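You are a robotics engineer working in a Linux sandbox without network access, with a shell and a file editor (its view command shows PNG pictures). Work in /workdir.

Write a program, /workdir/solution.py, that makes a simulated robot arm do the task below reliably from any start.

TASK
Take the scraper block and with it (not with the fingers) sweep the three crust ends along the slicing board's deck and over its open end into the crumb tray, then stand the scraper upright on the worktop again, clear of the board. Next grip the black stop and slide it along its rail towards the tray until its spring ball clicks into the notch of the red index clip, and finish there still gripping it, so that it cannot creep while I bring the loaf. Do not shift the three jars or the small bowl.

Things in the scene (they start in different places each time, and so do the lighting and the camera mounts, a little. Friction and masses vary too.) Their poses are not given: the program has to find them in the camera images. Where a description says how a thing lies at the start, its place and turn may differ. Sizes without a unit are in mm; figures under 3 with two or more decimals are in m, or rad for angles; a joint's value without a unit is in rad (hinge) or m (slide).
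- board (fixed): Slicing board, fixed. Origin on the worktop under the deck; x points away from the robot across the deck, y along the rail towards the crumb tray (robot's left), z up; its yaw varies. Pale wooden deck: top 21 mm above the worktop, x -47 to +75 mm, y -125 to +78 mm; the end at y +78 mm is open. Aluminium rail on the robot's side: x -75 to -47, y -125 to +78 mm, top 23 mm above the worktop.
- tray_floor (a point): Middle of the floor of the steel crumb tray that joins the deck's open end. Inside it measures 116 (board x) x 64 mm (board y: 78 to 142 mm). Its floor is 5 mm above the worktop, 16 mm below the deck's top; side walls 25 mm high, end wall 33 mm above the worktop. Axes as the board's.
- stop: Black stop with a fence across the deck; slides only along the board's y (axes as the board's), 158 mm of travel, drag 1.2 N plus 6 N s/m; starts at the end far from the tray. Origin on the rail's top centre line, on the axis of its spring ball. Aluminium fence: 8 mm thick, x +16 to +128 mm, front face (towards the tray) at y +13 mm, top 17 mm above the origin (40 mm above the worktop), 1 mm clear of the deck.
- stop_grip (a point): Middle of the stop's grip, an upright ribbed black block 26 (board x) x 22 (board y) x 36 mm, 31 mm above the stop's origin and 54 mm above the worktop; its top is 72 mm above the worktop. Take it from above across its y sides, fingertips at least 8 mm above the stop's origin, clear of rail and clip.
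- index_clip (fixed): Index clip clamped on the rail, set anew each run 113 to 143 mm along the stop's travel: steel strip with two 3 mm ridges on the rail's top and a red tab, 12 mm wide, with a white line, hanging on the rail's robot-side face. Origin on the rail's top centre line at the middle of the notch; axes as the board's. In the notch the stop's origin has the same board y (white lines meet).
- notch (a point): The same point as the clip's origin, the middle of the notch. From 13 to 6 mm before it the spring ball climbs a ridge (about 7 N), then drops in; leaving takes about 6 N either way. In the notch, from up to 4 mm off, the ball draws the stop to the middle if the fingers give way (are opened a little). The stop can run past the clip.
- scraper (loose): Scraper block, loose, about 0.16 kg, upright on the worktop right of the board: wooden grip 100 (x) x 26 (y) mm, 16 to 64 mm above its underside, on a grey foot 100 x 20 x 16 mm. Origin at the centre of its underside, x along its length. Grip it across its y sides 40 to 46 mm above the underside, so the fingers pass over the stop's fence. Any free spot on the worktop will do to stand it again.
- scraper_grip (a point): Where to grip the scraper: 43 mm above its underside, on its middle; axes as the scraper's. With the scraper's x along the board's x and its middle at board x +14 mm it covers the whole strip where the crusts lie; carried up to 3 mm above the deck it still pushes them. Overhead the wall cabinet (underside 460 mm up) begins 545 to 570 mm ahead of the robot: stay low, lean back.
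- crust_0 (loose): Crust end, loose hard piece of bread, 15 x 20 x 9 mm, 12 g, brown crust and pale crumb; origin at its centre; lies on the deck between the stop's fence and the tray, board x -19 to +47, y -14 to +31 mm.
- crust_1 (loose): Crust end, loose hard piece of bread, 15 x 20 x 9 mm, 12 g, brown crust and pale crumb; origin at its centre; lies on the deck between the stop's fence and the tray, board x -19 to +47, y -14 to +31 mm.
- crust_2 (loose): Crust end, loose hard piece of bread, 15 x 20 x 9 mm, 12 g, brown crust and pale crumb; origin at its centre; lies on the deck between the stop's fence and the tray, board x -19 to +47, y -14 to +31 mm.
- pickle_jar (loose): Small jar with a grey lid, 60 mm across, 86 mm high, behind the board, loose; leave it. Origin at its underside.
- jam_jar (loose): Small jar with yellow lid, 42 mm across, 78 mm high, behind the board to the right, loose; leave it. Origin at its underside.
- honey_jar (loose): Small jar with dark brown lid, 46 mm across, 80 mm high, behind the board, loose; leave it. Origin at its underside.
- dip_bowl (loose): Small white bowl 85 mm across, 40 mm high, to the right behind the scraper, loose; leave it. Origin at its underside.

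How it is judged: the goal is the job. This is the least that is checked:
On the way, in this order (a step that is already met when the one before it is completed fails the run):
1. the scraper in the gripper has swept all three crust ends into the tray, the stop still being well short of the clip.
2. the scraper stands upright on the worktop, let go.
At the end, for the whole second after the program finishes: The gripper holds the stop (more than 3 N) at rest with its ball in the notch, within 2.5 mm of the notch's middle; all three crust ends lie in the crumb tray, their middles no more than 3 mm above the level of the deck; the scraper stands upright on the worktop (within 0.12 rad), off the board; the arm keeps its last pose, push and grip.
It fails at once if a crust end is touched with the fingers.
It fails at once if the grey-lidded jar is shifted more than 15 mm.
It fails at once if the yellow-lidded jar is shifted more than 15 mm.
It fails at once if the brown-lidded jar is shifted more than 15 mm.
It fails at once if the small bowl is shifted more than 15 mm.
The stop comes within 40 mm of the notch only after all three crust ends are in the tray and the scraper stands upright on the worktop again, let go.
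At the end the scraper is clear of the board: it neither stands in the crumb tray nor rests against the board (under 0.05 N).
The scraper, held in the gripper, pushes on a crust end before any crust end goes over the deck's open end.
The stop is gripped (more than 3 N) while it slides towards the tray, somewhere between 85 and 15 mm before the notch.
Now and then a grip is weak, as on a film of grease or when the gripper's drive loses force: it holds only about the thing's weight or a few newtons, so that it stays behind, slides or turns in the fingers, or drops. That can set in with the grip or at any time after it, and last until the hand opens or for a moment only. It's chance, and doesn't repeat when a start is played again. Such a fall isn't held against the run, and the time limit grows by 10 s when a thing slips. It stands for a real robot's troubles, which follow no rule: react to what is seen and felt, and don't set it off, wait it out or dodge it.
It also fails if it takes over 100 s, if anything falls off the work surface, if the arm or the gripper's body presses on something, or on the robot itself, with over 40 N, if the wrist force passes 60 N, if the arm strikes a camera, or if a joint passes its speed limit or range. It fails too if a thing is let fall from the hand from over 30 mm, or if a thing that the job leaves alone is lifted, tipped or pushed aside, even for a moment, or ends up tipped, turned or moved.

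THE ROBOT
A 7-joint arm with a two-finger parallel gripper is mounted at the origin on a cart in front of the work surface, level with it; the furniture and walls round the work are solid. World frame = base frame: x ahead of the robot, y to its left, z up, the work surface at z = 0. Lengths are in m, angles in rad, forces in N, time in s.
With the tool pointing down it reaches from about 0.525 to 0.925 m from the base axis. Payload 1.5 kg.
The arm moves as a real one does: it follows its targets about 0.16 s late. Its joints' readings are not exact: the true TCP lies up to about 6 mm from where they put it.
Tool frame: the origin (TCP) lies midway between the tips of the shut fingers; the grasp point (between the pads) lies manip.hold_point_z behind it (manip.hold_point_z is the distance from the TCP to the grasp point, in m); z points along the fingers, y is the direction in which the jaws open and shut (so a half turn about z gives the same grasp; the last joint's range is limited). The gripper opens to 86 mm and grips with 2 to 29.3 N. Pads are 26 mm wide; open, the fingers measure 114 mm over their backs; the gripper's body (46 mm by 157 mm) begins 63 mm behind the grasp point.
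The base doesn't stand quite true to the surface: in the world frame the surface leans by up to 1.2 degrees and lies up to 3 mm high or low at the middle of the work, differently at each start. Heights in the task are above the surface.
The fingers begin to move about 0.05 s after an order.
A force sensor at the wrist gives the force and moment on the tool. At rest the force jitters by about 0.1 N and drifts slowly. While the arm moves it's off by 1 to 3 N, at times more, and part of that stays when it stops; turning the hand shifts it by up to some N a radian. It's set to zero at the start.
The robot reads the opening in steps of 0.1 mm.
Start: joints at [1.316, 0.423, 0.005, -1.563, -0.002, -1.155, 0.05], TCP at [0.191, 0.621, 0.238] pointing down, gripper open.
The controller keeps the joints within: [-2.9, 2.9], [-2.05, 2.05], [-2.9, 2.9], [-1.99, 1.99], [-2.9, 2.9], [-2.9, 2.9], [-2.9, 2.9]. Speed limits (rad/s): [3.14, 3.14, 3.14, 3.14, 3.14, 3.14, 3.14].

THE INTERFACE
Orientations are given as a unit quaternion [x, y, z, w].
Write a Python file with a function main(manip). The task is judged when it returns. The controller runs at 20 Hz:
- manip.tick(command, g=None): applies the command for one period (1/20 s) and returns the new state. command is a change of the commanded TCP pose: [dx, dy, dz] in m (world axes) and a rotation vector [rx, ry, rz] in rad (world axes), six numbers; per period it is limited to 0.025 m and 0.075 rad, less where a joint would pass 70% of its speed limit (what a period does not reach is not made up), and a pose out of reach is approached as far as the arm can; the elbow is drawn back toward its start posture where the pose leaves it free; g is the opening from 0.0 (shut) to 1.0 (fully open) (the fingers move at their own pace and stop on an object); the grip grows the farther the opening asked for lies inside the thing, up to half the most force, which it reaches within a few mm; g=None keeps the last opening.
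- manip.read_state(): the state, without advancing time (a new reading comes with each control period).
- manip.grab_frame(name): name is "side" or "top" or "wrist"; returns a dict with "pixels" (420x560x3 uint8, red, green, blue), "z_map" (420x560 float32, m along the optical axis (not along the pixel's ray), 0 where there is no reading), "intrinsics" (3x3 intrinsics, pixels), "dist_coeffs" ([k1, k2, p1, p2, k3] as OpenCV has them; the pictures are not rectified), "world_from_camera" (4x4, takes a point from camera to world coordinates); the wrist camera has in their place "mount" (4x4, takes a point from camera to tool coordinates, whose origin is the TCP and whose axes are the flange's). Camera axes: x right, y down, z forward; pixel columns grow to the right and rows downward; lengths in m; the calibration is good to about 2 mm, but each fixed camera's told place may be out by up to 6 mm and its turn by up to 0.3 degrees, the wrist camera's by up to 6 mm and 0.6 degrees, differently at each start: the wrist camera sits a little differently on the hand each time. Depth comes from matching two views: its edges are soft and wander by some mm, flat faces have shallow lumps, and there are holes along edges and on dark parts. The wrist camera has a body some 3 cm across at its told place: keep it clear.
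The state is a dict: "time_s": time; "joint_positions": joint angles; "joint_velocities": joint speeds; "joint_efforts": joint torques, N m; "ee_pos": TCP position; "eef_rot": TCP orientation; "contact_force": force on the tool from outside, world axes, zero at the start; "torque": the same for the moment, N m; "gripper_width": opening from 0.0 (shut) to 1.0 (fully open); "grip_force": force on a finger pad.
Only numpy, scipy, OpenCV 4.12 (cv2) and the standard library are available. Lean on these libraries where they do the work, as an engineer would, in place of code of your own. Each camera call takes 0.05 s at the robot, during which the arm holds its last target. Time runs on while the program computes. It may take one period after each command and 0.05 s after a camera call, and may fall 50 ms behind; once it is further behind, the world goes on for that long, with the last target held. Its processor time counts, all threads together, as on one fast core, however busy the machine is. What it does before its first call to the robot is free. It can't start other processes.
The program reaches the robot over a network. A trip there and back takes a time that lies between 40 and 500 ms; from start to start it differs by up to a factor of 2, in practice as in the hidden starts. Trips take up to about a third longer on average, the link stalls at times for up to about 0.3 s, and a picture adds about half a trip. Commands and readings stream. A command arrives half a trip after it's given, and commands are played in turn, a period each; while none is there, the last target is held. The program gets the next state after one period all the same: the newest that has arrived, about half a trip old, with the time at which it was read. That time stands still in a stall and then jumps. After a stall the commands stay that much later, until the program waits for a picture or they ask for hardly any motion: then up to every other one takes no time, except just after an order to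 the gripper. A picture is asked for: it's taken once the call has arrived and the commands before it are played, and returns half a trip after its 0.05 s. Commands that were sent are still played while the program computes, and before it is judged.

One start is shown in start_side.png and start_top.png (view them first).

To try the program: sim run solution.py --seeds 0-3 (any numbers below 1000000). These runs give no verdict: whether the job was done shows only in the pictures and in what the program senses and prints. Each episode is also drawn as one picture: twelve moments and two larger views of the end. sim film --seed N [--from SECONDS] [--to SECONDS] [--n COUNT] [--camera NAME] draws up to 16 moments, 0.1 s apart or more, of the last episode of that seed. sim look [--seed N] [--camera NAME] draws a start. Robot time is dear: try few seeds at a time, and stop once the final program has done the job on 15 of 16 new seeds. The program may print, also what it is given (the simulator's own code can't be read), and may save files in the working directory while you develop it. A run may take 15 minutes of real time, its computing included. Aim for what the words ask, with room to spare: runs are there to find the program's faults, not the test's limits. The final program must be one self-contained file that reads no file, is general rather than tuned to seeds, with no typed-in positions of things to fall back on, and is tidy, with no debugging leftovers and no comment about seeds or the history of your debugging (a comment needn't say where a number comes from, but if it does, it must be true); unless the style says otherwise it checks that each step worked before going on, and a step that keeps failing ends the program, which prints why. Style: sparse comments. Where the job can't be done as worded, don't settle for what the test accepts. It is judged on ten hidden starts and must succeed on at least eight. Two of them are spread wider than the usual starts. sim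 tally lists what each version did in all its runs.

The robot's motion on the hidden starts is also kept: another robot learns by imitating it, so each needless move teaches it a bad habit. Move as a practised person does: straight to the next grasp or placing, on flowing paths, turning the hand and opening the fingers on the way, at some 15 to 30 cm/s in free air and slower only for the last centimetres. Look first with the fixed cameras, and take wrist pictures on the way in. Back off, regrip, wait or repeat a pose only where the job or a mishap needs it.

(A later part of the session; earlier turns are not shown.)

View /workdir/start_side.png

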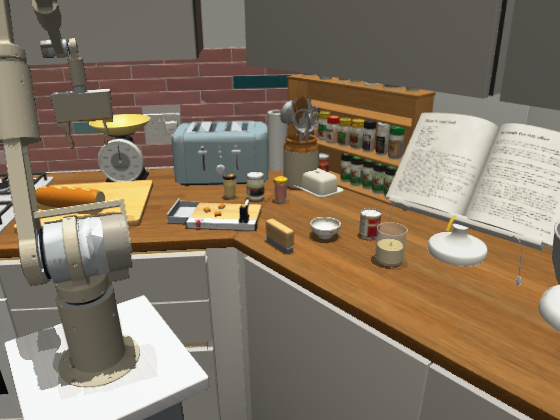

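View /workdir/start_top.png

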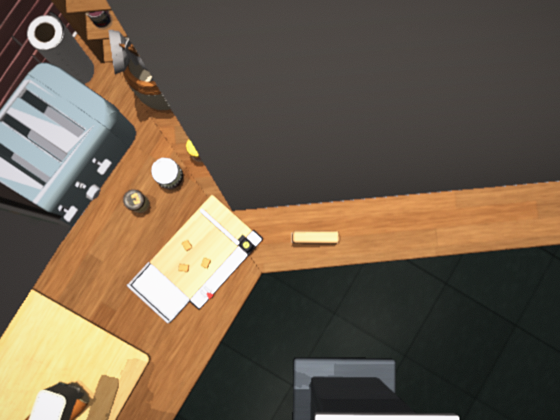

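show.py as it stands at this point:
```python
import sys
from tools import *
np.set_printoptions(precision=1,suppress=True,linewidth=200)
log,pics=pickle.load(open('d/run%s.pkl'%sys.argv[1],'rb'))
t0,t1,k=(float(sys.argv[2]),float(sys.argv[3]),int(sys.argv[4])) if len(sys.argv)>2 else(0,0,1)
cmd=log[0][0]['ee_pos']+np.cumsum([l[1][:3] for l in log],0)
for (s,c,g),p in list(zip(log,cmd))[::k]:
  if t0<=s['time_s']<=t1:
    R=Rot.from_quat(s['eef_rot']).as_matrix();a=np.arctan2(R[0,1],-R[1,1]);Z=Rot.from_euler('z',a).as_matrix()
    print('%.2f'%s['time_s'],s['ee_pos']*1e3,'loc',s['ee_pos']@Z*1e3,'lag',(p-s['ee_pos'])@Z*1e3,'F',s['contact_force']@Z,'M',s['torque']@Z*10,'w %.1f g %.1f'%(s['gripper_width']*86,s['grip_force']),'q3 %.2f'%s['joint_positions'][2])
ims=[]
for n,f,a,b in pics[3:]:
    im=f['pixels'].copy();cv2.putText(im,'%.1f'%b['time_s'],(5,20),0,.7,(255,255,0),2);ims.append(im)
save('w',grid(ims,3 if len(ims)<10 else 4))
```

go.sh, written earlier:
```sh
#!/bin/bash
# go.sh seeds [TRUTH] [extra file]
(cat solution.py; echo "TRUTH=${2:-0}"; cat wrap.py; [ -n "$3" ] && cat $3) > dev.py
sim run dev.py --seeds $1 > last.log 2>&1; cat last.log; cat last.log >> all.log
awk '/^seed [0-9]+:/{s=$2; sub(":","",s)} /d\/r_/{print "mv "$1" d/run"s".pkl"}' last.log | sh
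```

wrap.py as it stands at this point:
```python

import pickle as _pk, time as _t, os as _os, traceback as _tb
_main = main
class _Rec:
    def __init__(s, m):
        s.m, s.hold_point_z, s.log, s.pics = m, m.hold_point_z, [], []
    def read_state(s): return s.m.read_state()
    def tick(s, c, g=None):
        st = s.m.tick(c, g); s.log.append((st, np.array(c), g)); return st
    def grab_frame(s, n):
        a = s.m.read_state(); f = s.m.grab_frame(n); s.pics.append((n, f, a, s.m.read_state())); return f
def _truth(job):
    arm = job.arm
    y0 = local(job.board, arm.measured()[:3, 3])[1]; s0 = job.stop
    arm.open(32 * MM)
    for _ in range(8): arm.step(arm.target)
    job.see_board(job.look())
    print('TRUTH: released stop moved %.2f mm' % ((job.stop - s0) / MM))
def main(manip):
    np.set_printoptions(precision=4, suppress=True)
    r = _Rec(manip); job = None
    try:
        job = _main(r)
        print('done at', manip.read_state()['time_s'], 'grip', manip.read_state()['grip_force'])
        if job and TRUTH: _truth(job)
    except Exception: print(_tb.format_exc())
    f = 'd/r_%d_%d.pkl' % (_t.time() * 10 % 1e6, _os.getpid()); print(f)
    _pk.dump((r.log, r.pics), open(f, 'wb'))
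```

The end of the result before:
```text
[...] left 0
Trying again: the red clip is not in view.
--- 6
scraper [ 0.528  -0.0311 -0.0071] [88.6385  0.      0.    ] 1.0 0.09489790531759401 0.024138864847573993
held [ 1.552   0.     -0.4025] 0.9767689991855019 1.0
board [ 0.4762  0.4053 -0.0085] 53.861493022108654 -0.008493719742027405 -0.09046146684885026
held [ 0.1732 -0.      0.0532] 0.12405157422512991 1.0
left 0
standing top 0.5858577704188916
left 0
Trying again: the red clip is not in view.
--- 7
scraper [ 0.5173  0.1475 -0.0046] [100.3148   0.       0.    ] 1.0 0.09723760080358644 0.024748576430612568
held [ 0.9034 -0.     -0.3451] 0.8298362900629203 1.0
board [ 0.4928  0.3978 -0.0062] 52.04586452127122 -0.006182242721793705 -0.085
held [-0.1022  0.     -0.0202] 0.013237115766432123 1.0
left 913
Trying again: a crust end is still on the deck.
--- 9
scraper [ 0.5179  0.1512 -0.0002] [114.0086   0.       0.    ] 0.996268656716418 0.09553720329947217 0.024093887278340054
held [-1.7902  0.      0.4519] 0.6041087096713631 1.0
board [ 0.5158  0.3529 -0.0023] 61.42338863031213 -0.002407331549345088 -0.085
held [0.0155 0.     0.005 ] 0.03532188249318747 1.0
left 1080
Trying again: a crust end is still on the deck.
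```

```bash
cd /workdir; sed -i 's/if job and TRUTH/if job and TRUTH/' wrap.py; (./go.sh 7-9 1; ./go.sh 41-41 1) | grep -v -e drawn -e d/r_
```

```text
seed 7: ran (21.9 s, 0.75 s of it while the program computed)
  peaks (forces smoothed over 0.04 s; joint_speed as a share of its limit): {'wrist_N': 17.86, 'joint_speed': 0.48}
  printed:
    scraper [ 0.5169  0.1479 -0.0045] [100.5612   0.       0.    ] 1.0 0.0957320934100135 0.024449608658749566
    held [ 0.429  -0.     -0.3379] 0.7362093999665958 1.0
    board [ 0.4927  0.3979 -0.0062] 52.1295342134765 -0.006209616230717522 -0.08298345246911049
    held [0.1587 0.     0.0305] 0.11413368245332518 1.0
    left 0
    standing top 0.6492354762443687
    left 0
    board [ 0.4923  0.3976 -0.0062] 52.53248344212321 -0.006141703525099925 -0.08193812483549118 0.04178045351811005
    end -0.05893333263947559 1.61042
    The deck is clear, but the tray seems to hold fewer than three crust ends.
    Done: the stop is held in the notch.
    done at 19.4083 grip 14.664831161499023
    TRUTH: released stop moved 0.03 mm
seed 8: ran (23.99 s, 0.85 s of it while the program computed)
  peaks (forces smoothed over 0.04 s; joint_speed as a share of its limit): {'wrist_N': 17.81, 'joint_speed': 0.46}
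  printed:
    scraper [ 0.5177  0.184  -0.0048] [112.4422   0.       0.    ] 0.99644128113879 0.09474386945616914 0.02431049430274701
    held [ 1.5613  0.     -0.2312] 0.7904946152263251 1.0
    board [ 0.4889  0.466  -0.0066] 61.741546999365134 -0.006639780998875324 -0.09051395246386529
    held [-0.9258  0.      0.5389] 1.238483850436281 1.0
    left 0
    standing top 0.7814815278478299
    left 0
    board [ 0.4893  0.4649 -0.0074] 61.75271305973083 -0.007416214361512905 -0.09063043633103371 0.027018977332614217
    end -3.5846987923009754 2.596686
    end -0.11113511373833304 2.4491425
    Done: the stop is held in the notch.
    done at 21.6083 grip 14.6478071808815
    TRUTH: released stop moved 0.15 mm
seed 9: ran (32.61 s, 0.88 s of it while the program computed)
  peaks (forces smoothed over 0.04 s; joint_speed as a share of its limit): {'wrist_N': 16.18, 'joint_speed': 0.43}
  printed:
    scraper [ 0.5182  0.1504 -0.0004] [114.299   0.      0.   ] 0.9942307692307693 0.09709130010633629 0.02421686512687571
    held [ 1.2825  0.     -0.571 ] 0.6588178867330762 1.0
    board [ 0.5161  0.3523 -0.0026] 61.45706359301817 -0.002631910562163596 -0.09
    held [0.0292 0.     0.0867] 0.1227546046373107 1.0
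    left 1752
    Trying again: a crust end is still on the deck.
    held [-0.0095 -0.     -0.0146] 0.03459904246250034 1.0
    board [ 0.5162  0.3519 -0.0023] 61.491408369297474 -0.002367956364639834 -0.09
    held [ 0.1356  0.     -0.0003] 0.1578473618064406 1.0
    left 1721
    Trying again: a crust end is still on the deck.
    held [-0.1533  0.      0.0024] 0.02877744547588888 1.0
    board [ 0.5162  0.3518 -0.0023] 61.45776682856704 -0.0023291146727753252 -0.0808269318342209
    held [-0.0265 -0.      0.0454] 0.13504858684397908 1.0
    left 0
    standing top 0.7421297101306338
    left 0
    board [ 0.5161  0.3516 -0.0021] 61.89278350058243 -0.002123504956160146 -0.08071597853302956 0.04329018985421595
    end -2.173358417462676 1.961058
    end -0.327101937841745 1.9225079
    Done: the stop is held in the notch.
    done at 30.2083 grip 14.688454270362854
    TRUTH: released stop moved -0.02 mm
3 run
seed 41: ran (28.82 s, 0.82 s of it while the program computed)
  peaks (forces smoothed over 0.04 s; joint_speed as a share of its limit): {'wrist_N': 13.97, 'joint_speed': 0.32}
  printed:
    scraper [ 0.5599  0.0026 -0.0067] [92.528  0.     0.   ] 0.9980544747081712 0.0957502539259896 0.02439540990347988
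    held [ 2.0885  0.     -0.169 ] 0.5231693847535761 1.0
    board [ 0.5483  0.3523 -0.0083] 62.62290622772923 -0.00835715938809593 -0.08599121907353402
    held [ 4.3166 -0.      1.0602] 5.705088011067675 0.9980988593155894
    The grip on the scraper is weak: setting it down to grip it anew.
    left 740
    Trying again: a crust end is still on the deck.
    held [0.6929 0.     1.5568] 0.13965253507302097 1.0
    board [ 0.5482  0.3517 -0.0081] 62.28517610544974 -0.008167198024535006 -0.08697226160764696
    held [-3.4317  0.     -0.0898] 3.1576641630633837 1.0
    left 0
    standing top 0.6011089262222247
    left 0
    board [ 0.5477  0.3525 -0.0084] 62.87357603701823 -0.008380869161197525 -0.08632637599110604 0.026153039183268174
    end -1.2329466750713447 3.0839472
    Done: the stop is held in the notch.
    done at 26.4083 grip 14.639296978712082
    TRUTH: released stop moved 1.11 mm
1 run
```

```bash
cd /workdir; python3 show.py 41 9.2 14 1 | cut -c1-200; python3 show.py 8 8.5 11 2; python3 show.py 8 18.5 21 2; python3 show.py 7; cp pics/w.png pics/w7.png; python3 show.py 41
```

View /workdir/pics/w.png

View /workdir/pics/w7.png

```text
9.22 [591.  342.6 111.7] loc [ 614.5 -298.4  111.7] lag [ 0.7 -0.8 -6.7] F [ 0.2 -0.1 -1.2] M [ 0.2  1.5 -0. ] w 25.9 g 14.6 q3 -0.11
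9.28 [591.2 342.8 111.6] loc [ 614.5 -299.1  111.6] lag [  1.3  -1.7 -11.8] F [-0.  -0.1 -1.2] M [ 0.2  1.5 -0. ] w 25.9 g 14.6 q3 -0.11
9.33 [591.5 343.  111.3] loc [ 614.3 -300.3  111.3] lag [  1.9  -2.7 -17.9] F [ 0.1 -0.7 -1.5] M [ 0.2  1.4 -0.1] w 25.9 g 14.6 q3 -0.11
9.38 [592.  343.2 109.9] loc [ 612.7 -304.8  109.9] lag [  2.4  -3.6 -23.2] F [-0.1  0.  -1. ] M [ 0.2  1.5 -0. ] w 25.9 g 14.6 q3 -0.10
9.43 [592.6 343.3 106.9] loc [ 609.9 -311.6  106.9] lag [  2.8  -4.2 -26.8] F [-0.9 -0.2 -0.5] M [0.1 1.4 0. ] w 25.9 g 14.6 q3 -0.10
9.47 [593.2 343.2 103.1] loc [ 606.5 -319.   103.1] lag [  3.   -4.4 -28.9] F [ 0.1 -0.1  0.5] M [0.1 1.4 0. ] w 25.9 g 14.6 q3 -0.09
9.53 [594.  342.9  96.3] loc [ 600.7 -330.9   96.3] lag [  3.   -4.1 -27.3] F [ 0.2  1.  -2.6] M [ 0.2  1.5 -0. ] w 25.9 g 14.6 q3 -0.08
9.58 [594.9 342.7  89.8] loc [ 595.6 -341.5   89.8] lag [  2.7  -3.4 -25.6] F [ 0.2 -0.6 -2.5] M [0.1 1.5 0. ] w 25.9 g 14.6 q3 -0.07
9.62 [595.8 342.6  84.4] loc [ 591.6 -349.8   84.4] lag [  2.3  -2.4 -24.5] F [ 1.2 -0.7 -1.1] M [ 0.1  1.4 -0.1] w 25.9 g 14.6 q3 -0.06
9.68 [597.  342.5  77.2] loc [ 587.  -359.3   77.2] lag [  1.7  -0.4 -21.1] F [ 1.  -1.5 -2. ] M [0.1 1.5 0. ] w 25.9 g 14.6 q3 -0.05
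9.73 [597.8 342.5  71.6] loc [ 584.3 -365.1   71.6] lag [  1.2   2.3 -18.4] F [ 1.3 -1.  -1.9] M [0.1 1.6 0.1] w 25.9 g 14.6 q3 -0.05
9.78 [598.7 342.8  66.9] loc [ 582.9 -369.1   66.9] lag [  0.5   6.1 -15.6] F [ 0.5  0.3 -1.2] M [0.  1.5 0. ] w 25.9 g 14.6 q3 -0.04
9.83 [599.6 343.5  63. ] loc [ 582.7 -371.5   63. ] lag [ -0.5  10.8 -12.8] F [ 0.3 -0.2 -1.7] M [-0.   1.6 -0. ] w 25.9 g 14.6 q3 -0.04
9.88 [600.1 344.5  60. ] loc [ 583.1 -372.5   60. ] lag [ -1.7  15.8 -10.2] F [ 0.4  0.2 -0.3] M [-0.3  1.2 -0.1] w 25.9 g 14.6 q3 -0.04
9.93 [599.3 345.3  57.2] loc [ 582.9 -372.3   57.2] lag [-2.  20.1 -7.5] F [ 1.1 -0.2 -0.8] M [ 0.1  1.1 -0.1] w 25.9 g 14.6 q3 -0.03
9.98 [598.5 345.7  55.7] loc [ 583.1 -371.2   55.7] lag [-2.  24.8 -6.1] F [-1.9 -0.2  9.2] M [-0.5 -1.8 -0.2] w 25.9 g 14.6 q3 -0.03
10.03 [597.5 346.6  54.6] loc [ 584.1 -368.7   54.6] lag [-2.4 28.9 -5. ] F [-1.5 -2.1  8.9] M [-2.9 -2.3 -0.9] w 25.9 g 14.6 q3 -0.03
10.05 [596.7 347.   54.1] loc [ 584.3 -367.5   54.1] lag [-2.5 33.5 -4.6] F [-0.4 -2.5  8.3] M [-3.2 -2.6 -1.1] w 25.9 g 14.6 q3 -0.03
10.05 [596.7 347.   54.1] loc [ 584.3 -367.5   54.1] lag [-2.5 39.  -4.7] F [-0.4 -2.5  8.3] M [-3.2 -2.6 -1.1] w 25.9 g 14.6 q3 -0.03
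10.18 [586.4 352.8  52.2] loc [ 584.8 -355.5   52.2] lag [-2.9 32.7 -2.9] F [-0.5 -2.6  8. ] M [-2.8 -2.9 -0.7] w 25.9 g 14.6 q3 -0.03
10.22 [583.7 354.4  52.2] loc [ 584.7 -352.8   52.2] lag [-3.  35.1 -2.9] F [ 0.2 -0.5  7.9] M [-2.8 -2.8 -0.7] w 25.9 g 14.6 q3 -0.03
10.28 [580.3 356.4  52.2] loc [ 584.7 -349.1   52.2] lag [-3.2 36.6 -2.9] F [-0.2 -0.9  7.7] M [-3.5 -2.5 -0.8] w 25.9 g 14.6 q3 -0.03
10.33 [576.6 358.6  52.1] loc [ 585.  -344.7   52.1] lag [-3.5 37.9 -2.9] F [-0.5 -2.5  7.6] M [-3.7 -2.3 -0.9] w 25.9 g 14.6 q3 -0.03
10.38 [573.4 360.5  52.1] loc [ 585.2 -341.    52.1] lag [-3.7 39.6 -2.9] F [-0.1 -2.6  7.4] M [-3.7 -2.2 -0.8] w 25.9 g 14.6 q3 -0.03
10.43 [568.1 363.6  52. ] loc [ 585.3 -335.2   52. ] lag [-4.  39.  -2.9] F [-0.5 -1.7  8. ] M [-3.7 -2.  -0.7] w 25.9 g 14.6 q3 -0.03
10.48 [563.2 366.5  51.9] loc [ 585.4 -329.9   51.9] lag [-4.3 38.8 -2.9] F [-0.5 -2.3  7. ] M [-3.8 -1.7 -0.7] w 25.9 g 14.6 q3 -0.03
10.53 [559.  369.   51.9] loc [ 585.4 -325.4   51.9] lag [-4.5 39.4 -2.9] F [-0.4 -2.4  7.3] M [-3.8 -1.6 -0.6] w 25.9 g 14.6 q3 -0.03
10.57 [553.9 372.   51.8] loc [ 585.5 -320.    51.8] lag [-4.9 39.  -2.9] F [ 0.1 -4.4  8.5] M [-4.  -1.3 -0.6] w 25.9 g 14.6 q3 -0.03
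10.63 [547.8 375.7  51.7] loc [ 585.6 -313.6   51.7] lag [-5.3 37.4 -2.8] F [-0.3 -2.1  7.7] M [-4.1 -0.9 -0.6] w 25.9 g 14.6 q3 -0.03
10.68 [542.6 378.8  51.6] loc [ 585.7 -308.1   51.6] lag [-5.6 36.8 -2.8] F [-0.  -3.5  8.2] M [-4.2 -0.6 -0.5] w 25.9 g 14.6 q3 -0.03
10.73 [537.4 382.   51.6] loc [ 585.8 -302.5   51.6] lag [-6.  36.1 -2.7] F [ 0.3 -2.   9.2] M [-4.2 -0.5 -0.4] w 25.9 g 14.6 q3 -0.03
10.78 [532.3 384.8  51.5] loc [ 585.9 -297.    51.5] lag [-6.2 35.3 -2.2] F [-0.1 -2.9  8.8] M [-4.3 -0.5 -0.4] w 25.9 g 14.6 q3 -0.03
10.83 [527.4 387.4  51.5] loc [ 585.9 -291.5   51.5] lag [-6.2 33.8 -0.9] F [-1.4 -3.7 10.2] M [-4.2 -0.6 -0.5] w 25.9 g 14.6 q3 -0.04
10.88 [522.5 390.   51.4] loc [ 586.  -285.9   51.4] lag [-6.2 31.2  1.3] F [-0.9 -3.3  9.7] M [-4.  -0.9 -0.4] w 25.9 g 14.6 q3 -0.04
10.93 [518.3 392.1  51.4] loc [ 585.9 -281.3   51.4] lag [-6.1 28.4  4.5] F [-1.  -1.4 10.5] M [-3.8 -0.5 -0.3] w 25.9 g 14.6 q3 -0.04
10.98 [512.5 395.1  51.3] loc [ 585.8 -274.9   51.3] lag [-6.  22.9  8.4] F [-1.4 -1.5  9.5] M [-3.7 -0.5 -0.2] w 25.9 g 14.7 q3 -0.04
11.03 [507.4 397.5  51.3] loc [ 585.5 -269.6   51.3] lag [-5.8 17.9 12.3] F [-0.8 -2.2  7.8] M [-3.6 -0.4 -0.4] w 25.9 g 14.7 q3 -0.04
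11.07 [503.1 399.1  51.2] loc [ 584.9 -265.2   51.2] lag [-5.2 13.6 15.7] F [-0.5 -2.2  3. ] M [-2.2  0.2 -0. ] w 25.9 g 14.6 q3 -0.04
11.13 [496.9 400.8  50.8] loc [ 583.4 -259.2   50.8] lag [-3.9  7.5 18.3] F [ 0.2 -0.8 -1.7] M [0.  1.3 0.1] w 25.9 g 14.7 q3 -0.04
11.17 [493.6 401.3  51. ] loc [ 582.2 -256.3   51. ] lag [-2.7  4.5 19.4] F [ 0.9 -0.1 -1.5] M [0.6 1.6 0.1] w 25.9 g 14.6 q3 -0.04
11.23 [489.2 401.3  53.4] loc [ 580.2 -252.6   53.4] lag [-0.7  0.7 17.5] F [-0.2  0.5 -2. ] M [0.5 1.8 0.1] w 25.9 g 14.7 q3 -0.05
11.28 [488.2 401.3  56.3] loc [ 579.8 -251.4   56.3] lag [-0.3 -0.2 14.8] F [ 0.1  0.6 -1.8] M [0.3 1.7 0. ] w 25.9 g 14.6 q3 -0.05
11.33 [487.9 401.1  60.8] loc [ 579.8 -250.5   60.8] lag [ 0.  -0.5 10.3] F [-0.5 -0.3 -1.2] M [ 0.1  1.4 -0.1] w 25.9 g 14.6 q3 -0.05
11.38 [487.6 400.8  64.1] loc [ 579.6 -249.9   64.1] lag [ 0.5 -0.5  7. ] F [-0.1  0.2 -2.1] M [0.1 1.4 0. ] w 25.9 g 14.6 q3 -0.05
11.43 [487.5 400.5  66.2] loc [ 579.5 -249.5   66.2] lag [ 0.8 -0.4  4.9] F [ 0.1 -0.8 -1.8] M [ 0.   1.4 -0. ] w 25.9 g 14.6 q3 -0.05
11.47 [487.4 400.2  67.9] loc [ 579.3 -249.2   67.9] lag [ 1.1 -0.4  3.2] F [ 0.2 -0.1 -1.4] M [ 0.1  1.4 -0. ] w 25.9 g 14.6 q3 -0.06
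11.53 [487.3 400.   68.9] loc [ 579.2 -249.    68.9] lag [ 1.3 -0.4  2.2] F [ 0.1 -0.1 -1. ] M [ 0.   1.4 -0. ] w 25.9 g 14.6 q3 -0.06
11.58 [487.2 399.9  69.4] loc [ 579.1 -248.8   69.4] lag [ 1.5 -0.5  1.7] F [ 0.1 -0.1 -1.7] M [ 0.   1.5 -0. ] w 25.9 g 14.6 q3 -0.06
11.82 [487.4 400.1  70. ] loc [ 579.4 -248.8   70. ] lag [ 1.2 -0.4  0.9] F [ 0.1  0.1 -1.7] M [ 0.1  1.4 -0. ] w 25.9 g 14.6 q3 -0.06
11.88 [487.7 400.3  70.3] loc [ 579.8 -249.    70.3] lag [ 0.7 -0.4 -0.1] F [ 0.  0. -2.] M [ 0.1  1.4 -0.1] w 25.9 g 14.6 q3 -0.06
11.93 [487.9 400.5  70.5] loc [ 580.  -249.1   70.5] lag [ 0.3 -0.5 -1.9] F [-0.1  0.1 -1.6] M [ 0.1  1.5 -0. ] w 25.9 g 14.7 q3 -0.06
11.97 [488.  400.6  70.7] loc [ 580.1 -249.1   70.7] lag [-0.  -0.8 -4.7] F [-0.1  0.1 -1.5] M [ 0.1  1.5 -0. ] w 25.9 g 14.6 q3 -0.06
12.02 [488.1 400.6  71. ] loc [ 580.2 -249.1   71. ] lag [-0.4 -1.2 -8.5] F [-0.2  0.3 -1.9] M [ 0.2  1.6 -0. ] w 25.9 g 14.6 q3 -0.06
12.07 [488.4 400.6  71.8] loc [ 580.4 -249.3   71.8] lag [ -0.8  -1.4 -13. ] F [-0.3  0.1 -1.2] M [ 0.2  1.6 -0. ] w 25.9 g 14.7 q3 -0.06
12.12 [489.  400.6  71.9] loc [ 580.7 -249.7   71.9] lag [ -1.4  -1.2 -16.7] F [-0.2  0.6 -0.7] M [0.2 1.3 0. ] w 25.9 g 14.7 q3 -0.06
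12.17 [489.5 400.6  70.4] loc [ 581.  -250.2   70.4] lag [ -1.8  -0.9 -18.2] F [-1.   1.2 -1.8] M [ 0.1  1.3 -0.1] w 25.9 g 14.6 q3 -0.07
12.22 [489.9 400.5  66.8] loc [ 581.  -250.8   66.8] lag [ -1.9  -0.5 -17.1] F [-1.2  0.7 -1.2] M [0.1 1.  0. ] w 25.9 g 14.7 q3 -0.07
12.28 [490.1 400.3  62.8] loc [ 580.8 -251.2   62.8] lag [ -1.9  -0.4 -15.1] F [-0.7 -0.  -1.7] M [-0.  1.  0.] w 25.9 g 14.6 q3 -0.08
12.32 [490.  400.2  58.6] loc [ 580.5 -251.5   58.6] lag [ -1.7  -0.3 -12.3] F [-0.8 -1.  -0.3] M [ 0.1  0.8 -0. ] w 25.9 g 14.7 q3 -0.08
12.38 [489.8 399.9  54.8] loc [ 580.2 -251.6   54.8] lag [-1.4 -0.4 -9.3] F [ 0.2 -0.4 -2.3] M [ 0.2  0.8 -0. ] w 25.9 g 14.7 q3 -0.08
12.43 [489.6 399.6  51.5] loc [ 579.7 -251.6   51.5] lag [-1.  -0.5 -6.5] F [ 0.8 -0.1 -1.5] M [ 0.1  0.7 -0. ] w 25.9 g 14.7 q3 -0.08
12.47 [489.4 399.1  48.9] loc [ 579.2 -251.5   48.9] lag [-0.5 -0.4 -4.1] F [-0.3  0.9 -2.1] M [0.1 0.7 0. ] w 25.9 g 14.7 q3 -0.08
12.52 [489.1 398.6  47.4] loc [ 578.8 -251.4   47.4] lag [ 0.  -0.4 -2.6] F [-0.4  0.2 -1.9] M [0.2 0.7 0. ] w 25.9 g 14.7 q3 -0.08
12.57 [489.  398.2  46.1] loc [ 578.3 -251.4   46.1] lag [ 0.5 -0.4 -1.3] F [ 0.2  0.7 -1.3] M [0.1 0.7 0.1] w 25.9 g 14.6 q3 -0.08
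12.62 [489.4 398.4  46. ] loc [ 578.7 -251.6   46. ] lag [ 0.1 -0.1 -1.2] F [-0.3  0.5  0.5] M [0.6 0.4 0.2] w 25.9 g 14.7 q3 -0.08
12.68 [489.6 398.6  46. ] loc [ 579.  -251.7   46. ] lag [-0.1  0.  -1.2] F [-0.7  0.7  1.8] M [1.3 0.7 0.1] w 25.9 g 14.7 q3 -0.08
12.72 [489.7 398.6  46. ] loc [ 579.1 -251.8   46. ] lag [-0.2  0.1 -1.2] F [-0.6  0.5  0.8] M [1.2 0.8 0.1] w 25.9 g 14.7 q3 -0.08
12.77 [489.9 398.6  46. ] loc [ 579.2 -251.9   46. ] lag [-0.3  0.3 -1.2] F [-0.5  0.6  0.5] M [1.  0.9 0.1] w 25.9 g 14.7 q3 -0.08
12.82 [490.1 398.6  46. ] loc [ 579.3 -252.1   46. ] lag [-0.4  0.5 -1.2] F [0.  0.3 0.1] M [ 0.1  0.4 -0. ] w 27.0 g 0.0 q3 -0.08
12.88 [490.4 398.4  46. ] loc [ 579.3 -252.2   46. ] lag [-0.4  0.8 -1.2] F [-0.1 -0.3 -0.2] M [0.1 0.6 0. ] w 32.5 g 0.0 q3 -0.08
12.93 [490.7 398.   45.9] loc [ 579.3 -252.2   45.9] lag [-0.1  1.2 -1.1] F [-0.1 -0.2  0.1] M [0.1 0.5 0. ] w 39.3 g 0.0 q3 -0.08
12.97 [491.  397.6  45.8] loc [ 579.3 -252.3   45.8] lag [ 0.2  1.7 -0.9] F [-0.1 -0.2 -0.2] M [0.1 0.5 0. ] w 42.4 g 0.0 q3 -0.08
13.03 [491.2 397.5  45.7] loc [ 579.4 -252.3   45.7] lag [ 0.6  1.9 -0.7] F [ 0.   0.1 -0.1] M [ 0.1  0.5 -0. ] w 43.4 g 0.0 q3 -0.08
13.07 [491.3 397.9  45.6] loc [ 579.7 -252.3   45.6] lag [ 0.8  1.9 -0.4] F [0.2 0.2 0.2] M [0.1 0.5 0.1] w 43.8 g 0.0 q3 -0.08
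13.12 [491.9 398.8  45.5] loc [ 580.8 -252.5   45.5] lag [ 0.4  2.  -0.1] F [0.3 0.2 0.2] M [ 0.2  0.3 -0. ] w 44.0 g 0.0 q3 -0.08
13.18 [492.3 399.5  44.7] loc [ 581.3 -253.1   44.7] lag [0.1 2.  1. ] F [0.7 0.4 0.1] M [0.  0.2 0. ] w 44.0 g 0.0 q3 -0.07
13.22 [492.  399.8  43.6] loc [ 581.3 -252.9   43.6] lag [0.4 1.6 2.2] F [ 0.7  0.4 -0.3] M [ 0.1  0.4 -0.1] w 44.0 g 0.0 q3 -0.07
13.28 [491.4 400.   42.8] loc [ 581.2 -252.5   42.8] lag [0.7 1.  3.1] F [ 0.9  0.1 -0.1] M [ 0.2  0.6 -0. ] w 44.0 g 0.0 q3 -0.06
13.32 [491.3 400.2  42.6] loc [ 581.2 -252.3   42.6] lag [0.7 0.8 3.3] F [0.4 0.8 0. ] M [0.1 0.7 0. ] w 44.0 g 0.0 q3 -0.06
13.38 [491.3 400.2  42.8] loc [ 581.4 -252.1   42.8] lag [0.7 0.8 3.1] F [-0.4 -0.6  0.2] M [ 0.1  0.8 -0. ] w 44.0 g 0.0 q3 -0.05
13.43 [491.4 400.1  43. ] loc [ 581.5 -252.    43. ] lag [0.7 0.9 2.9] F [-0.5  0.1  0.4] M [ 0.   0.9 -0. ] w 44.0 g 0.0 q3 -0.04
13.47 [491.5 400.1  43.3] loc [ 581.5 -251.8   43.3] lag [0.7 1.  2.6] F [-0.2  0.2  0.1] M [ 0.   0.9 -0.1] w 44.0 g 0.0 q3 -0.04
13.52 [491.5 400.1  43.7] loc [ 581.6 -251.7   43.7] lag [0.7 1.  2.3] F [-0.3  0.1  0.3] M [ 0.  1. -0.] w 43.7 g 0.0 q3 -0.04
13.57 [491.5 400.4  44.2] loc [ 581.9 -251.7   44.2] lag [0.4 0.9 1.7] F [-0.2 -0.1 -0.1] M [0. 1. 0.] w 38.4 g 0.0 q3 -0.04
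13.62 [491.5 400.7  44.6] loc [ 582.1 -251.7   44.6] lag [0.1 0.7 1.3] F [-0.1  0.3  0.8] M [ 0.2  1.  -0.1] w 31.2 g 0.0 q3 -0.04
13.67 [491.4 401.   44.9] loc [ 582.2 -251.7   44.9] lag [-0.   0.6  1. ] F [ 0.6 -0.6 -1.4] M [-0.2  0.5  0.1] w 25.9 g 14.7 q3 -0.03
13.72 [491.1 401.   44.9] loc [ 581.9 -251.6   44.9] lag [0.1 0.2 1. ] F [ 0.1 -0.2 -0.8] M [0.  1.5 0.1] w 25.9 g 14.6 q3 -0.03
13.78 [490.8 401.   44.9] loc [ 581.8 -251.5   44.9] lag [ 0.2 -0.   0.9] F [ 0.  -0.2 -1. ] M [0.1 1.4 0. ] w 25.9 g 14.6 q3 -0.03
13.82 [490.7 401.   45. ] loc [ 581.7 -251.4   45. ] lag [ 0.3 -0.3  0.6] F [-0.2 -0.1 -1.3] M [ 0.2  1.5 -0. ] w 25.9 g 14.6 q3 -0.03
13.88 [490.7 401.   45.1] loc [ 581.7 -251.4   45.1] lag [ 0.3 -0.4  0.3] F [-0.2 -0.1 -1.5] M [ 0.1  1.5 -0. ] w 25.9 g 14.7 q3 -0.03
13.93 [490.7 401.   45.2] loc [ 581.7 -251.4   45.2] lag [ 0.3 -0.5 -0. ] F [-0.2  0.1 -1.3] M [ 0.   1.5 -0. ] w 25.9 g 14.7 q3 -0.03
13.96 [490.7 401.   45.3] loc [ 581.7 -251.4   45.3] lag [ 0.3 -0.6 -0.2] F [-0.1 -0.  -1.4] M [ 0.1  1.5 -0. ] w 25.9 g 14.7 q3 -0.03
8.55 [537.5 453.  110.5] loc [ 668.9 -216.1  110.5] lag [  0.9  -0.1 -11.9] F [ 0.1  1.  -2.7] M [ 0.   1.8 -0.1] w 25.9 g 14.6 q3 -0.11
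8.64 [538.  453.6 110.2] loc [ 669.3 -217.5  110.2] lag [  1.7  -0.5 -24.9] F [-0.1  1.1 -1.9] M [ 0.1  1.7 -0.1] w 25.9 g 14.6 q3 -0.10
8.74 [539.  454.5 105.8] loc [ 668.1 -225.1  105.8] lag [  1.6  -0.5 -32.9] F [ 0.6  1.8 -2. ] M [ 0.1  1.7 -0.1] w 25.9 g 14.6 q3 -0.09
8.84 [539.9 455.3  94.9] loc [ 665.1 -237.5   94.9] lag [  0.8  -0.1 -32.1] F [ 0.4  0.3 -4.4] M [-0.   1.7 -0.2] w 25.9 g 14.6 q3 -0.08
8.95 [540.8 455.9  80.4] loc [ 661.6 -250.1   80.4] lag [ -0.2   1.7 -25.5] F [ 0.4 -1.6 -3.5] M [-0.1  1.5 -0.1] w 25.9 g 14.6 q3 -0.06
9.04 [540.8 455.9  69.3] loc [ 659.3 -256.2   69.3] lag [ -0.3   7.1 -19. ] F [ 0.6 -0.1 -3. ] M [-0.   1.6 -0.1] w 25.9 g 14.6 q3 -0.06
9.15 [540. 456.  59.] loc [ 658.  -258.1   59. ] lag [  0.   15.7 -10.1] F [-0.5  0.2 -2.4] M [-0.3  1.7 -0.1] w 25.9 g 14.6 q3 -0.05
9.24 [539.1 456.9  54.3] loc [ 657.9 -257.8   54.3] lag [-0.3 25.4 -5.3] F [-0.  -0.3  3.9] M [-2.3  2.3 -0.1] w 25.9 g 14.6 q3 -0.05
9.34 [536.9 459.3  52.8] loc [ 660.  -252.1   52.8] lag [-1.5 33.3 -3.8] F [ 0.6 -2.2  5.2] M [-3.9  0.8 -0.2] w 25.9 g 14.7 q3 -0.05
9.44 [528.4 463.5  49.8] loc [ 660.1 -241.5   49.8] lag [-1.3 34.9 -0.8] F [-0.2 -1.6  0.8] M [-3.4 -2.3 -1.4] w 25.9 g 14.7 q3 -0.05
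9.55 [516.1 468.9  47.8] loc [ 658.6 -229.    47.8] lag [-0.2 32.4  1.3] F [-0.6  0.8  2.8] M [-3.1 -2.3 -1.3] w 25.9 g 14.7 q3 -0.04
9.65 [504.5 475.1  47.8] loc [ 658.  -217.5   47.8] lag [-0.  30.3  1.4] F [-1.  -0.8  1.6] M [-2.7 -2.  -1.1] w 25.9 g 14.6 q3 -0.04
9.75 [493.1 481.1  47.9] loc [ 657.4 -206.1   47.9] lag [ 0.1 28.4  1.3] F [ 0.6 -1.3  2.3] M [-2.4 -1.6 -1. ] w 25.9 g 14.6 q3 -0.04
9.84 [483.1 486.5  48. ] loc [ 657.1 -195.8   48. ] lag [ 0.2 28.   1.3] F [ 0.9 -1.4  0.7] M [-2.2 -1.2 -0.9] w 25.9 g 14.6 q3 -0.04
9.94 [472.4 492.5  48.1] loc [ 657.  -184.5   48.1] lag [ 0.  26.8  1.3] F [ 0.7 -0.9  0.8] M [-1.9 -0.7 -0.8] w 25.9 g 14.6 q3 -0.04
10.03 [462.8 498.   48.2] loc [ 657.1 -174.3   48.2] lag [-0.2 25.9  1.9] F [ 0.1 -0.6 -0.6] M [-1.8 -0.5 -0.8] w 25.9 g 14.6 q3 -0.04
10.15 [450.5 504.8  48.1] loc [ 657.1 -161.2   48.1] lag [-0.4 18.7  5.7] F [ 0.2  0.4 -0.3] M [-1.3 -0.3 -0.6] w 25.9 g 14.6 q3 -0.04
10.24 [442.1 508.6  48.3] loc [ 656.6 -151.7   48.3] lag [ 0.2 12.3 12.5] F [ 1.2  0.1 -2. ] M [-0.3  1.1 -0.1] w 25.9 g 14.6 q3 -0.05
10.34 [434.6 511.7  49.9] loc [ 655.9 -143.2   49.9] lag [ 1.   4.9 18. ] F [ 0.4  0.5 -3.3] M [0.4 1.9 0. ] w 25.9 g 14.6 q3 -0.05
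10.44 [431.2 514.   55.4] loc [ 656.5 -138.5   55.4] lag [ 0.6  1.1 15.9] F [ 0.4  1.  -3.1] M [ 0.1  1.4 -0. ] w 25.9 g 14.6 q3 -0.05
10.54 [429.9 513.9  62.2] loc [ 656.  -136.3   62.2] lag [1.3 0.  9.7] F [ 0.2  1.5 -3.1] M [-0.   1.5 -0. ] w 25.9 g 14.6 q3 -0.06
10.64 [429.5 513.1  67.3] loc [ 655.3 -135.4   67.3] lag [2.2 0.1 4.6] F [ 0.1  0.7 -2.4] M [-0.   1.6 -0.1] w 25.9 g 14.6 q3 -0.06
10.74 [429.7 513.2  69.9] loc [ 655.6 -135.1   69.9] lag [2.  0.3 2. ] F [-0.2  0.4 -2.6] M [-0.1  1.6 -0.1] w 25.9 g 14.6 q3 -0.06
10.84 [430.3 513.6  71. ] loc [ 656.2 -135.3   71. ] lag [1.4 0.5 0.9] F [-0.1  1.  -2.9] M [-0.   1.5 -0. ] w 25.9 g 14.6 q3 -0.06
18.52 [532.2 376.4  36.8] loc [ 584.4 -288.9   36.8] lag [-0.4 50.7  0.1] F [-7.2 -1.1 13.4] M [-2.4  5.9  1.7] w 22.0 g 11.0 q3 -0.05
18.62 [521.7 381.9  36.9] loc [ 584.2 -277.    36.9] lag [-0.3 51.8  0.1] F [-6.6 -2.8 13. ] M [-2.6  6.6  1.6] w 22.0 g 10.4 q3 -0.05
18.74 [508.5 388.9  37. ] loc [ 584.1 -262.1   37. ] lag [-0.1 49.2  0. ] F [-8.4 -2.3 13.7] M [-2.9  7.1  1.4] w 22.0 g 9.6 q3 -0.06
18.82 [498.9 393.9  37.1] loc [ 584.  -251.2   37.1] lag [-0.  47.7 -0. ] F [-7.3 -2.7 15.2] M [-3.2  7.4  1.2] w 22.0 g 9.1 q3 -0.06
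18.94 [485.5 401.   37.1] loc [ 584.  -235.7   37.1] lag [ 0.1 38.  -0. ] F [-7.5 -0.1 14. ] M [-2.9  7.1  0.5] w 22.1 g 8.8 q3 -0.07
19.04 [474.2 407.2  37. ] loc [ 583.9 -223.1   37. ] lag [ 0.1 28.8  0.2] F [-7.5 -1.1 13.5] M [-2.7  6.2  0.3] w 22.1 g 7.8 q3 -0.07
19.13 [464.9 412.3  36.5] loc [ 583.7 -213.4   36.5] lag [-0.  21.7  0.6] F [-6.1 -1.2 11.9] M [-2.4  5.2  0.2] w 22.0 g 6.6 q3 -0.08
19.23 [457.5 416.6  36. ] loc [ 583.5 -205.8   36. ] lag [-0.2 16.5  1.2] F [-3.7 -0.5  8.6] M [-1.9  4.1  0. ] w 22.0 g 5.6 q3 -0.08
19.34 [452.4 419.4  35.7] loc [ 583.5 -200.4   35.7] lag [-0.3 13.7  1.5] F [-4.1 -1.8  9.1] M [-1.8  3.9 -0. ] w 22.0 g 5.4 q3 -0.08
19.44 [449.1 421.2  35.7] loc [ 583.5 -196.7   35.7] lag [-0.3 11.8  1.5] F [-4.4 -0.5  9.7] M [-2.5  4.  -0.3] w 22.0 g 5.8 q3 -0.09
19.52 [448.9 421.3  35.7] loc [ 584.  -195.    35.7] lag [-0.4 12.   1.5] F [-0.7 -7.5  2.5] M [-11.1   1.9  -1.5] w 22.0 g 8.9 q3 -0.09
19.63 [448.3 421.7  35.7] loc [ 584.6 -192.6   35.7] lag [-0.4 11.3  1.5] F [ 0.4 -8.6  1.5] M [-13.7   0.5  -1.4] w 22.1 g 10.9 q3 -0.09
19.74 [445.6 423.1  35.7] loc [ 584.4 -189.9   35.7] lag [-0.4  8.2  1.5] F [-1.5 -4.9  5.2] M [-7.8  2.  -0.2] w 22.1 g 9.9 q3 -0.10
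19.83 [443.4 424.2  35.7] loc [ 584.1 -188.2   35.7] lag [-0.3  5.7  1.5] F [-2.1 -1.8  6.4] M [-3.4  1.8  0.2] w 22.0 g 9.0 q3 -0.10
19.93 [442.3 424.8  35.7] loc [ 584.  -187.3   35.7] lag [-0.3  4.5  1.5] F [-2.4 -1.   6.9] M [-2.2  2.3  0.2] w 22.0 g 8.2 q3 -0.10
20.41 [440.8 425.6  35.7] loc [ 583.8 -186.3   35.7] lag [-0.3  3.1  1.5] F [-3.4  1.7  8. ] M [2.4 2.4 1.1] w 22.0 g 14.6 q3 -0.10
20.51 [440.8 425.6  35.7] loc [ 583.8 -186.2   35.7] lag [-0.3  4.2  1.5] F [-3.5  2.   8.6] M [2.4 2.3 1.1] w 22.0 g 11.4 q3 -0.10
20.52 [440.8 425.6  35.7] loc [ 583.8 -186.2   35.7] lag [-0.3  5.6  1.5] F [-3.   1.7  7.7] M [1.8 1.9 1. ] w 22.0 g 10.3 q3 -0.10
20.52 [440.8 425.6  35.7] loc [ 583.8 -186.2   35.7] lag [-0.3  6.3  1.5] F [-3.   1.7  7.7] M [1.8 1.9 1. ] w 22.0 g 10.3 q3 -0.10
20.78 [439.4 426.4  35.7] loc [ 583.7 -184.8   35.7] lag [-0.3  4.8  1.5] F [-3.5  1.3  8.1] M [1.3 2.6 0.7] w 22.0 g 9.3 q3 -0.10
20.90 [438.8 426.7  35.7] loc [ 583.6 -184.3   35.7] lag [-0.3  4.1  1.5] F [-3.6  1.7  9.1] M [2.3 3.  1. ] w 22.0 g 9.1 q3 -0.10
21.00 [437.9 427.2  35.7] loc [ 583.6 -183.5   35.7] lag [-0.3  3.1  1.5] F [-3.9 -2.   7.8] M [-3.3  2.8 -0.6] w 22.0 g 9.1 q3 -0.10
```

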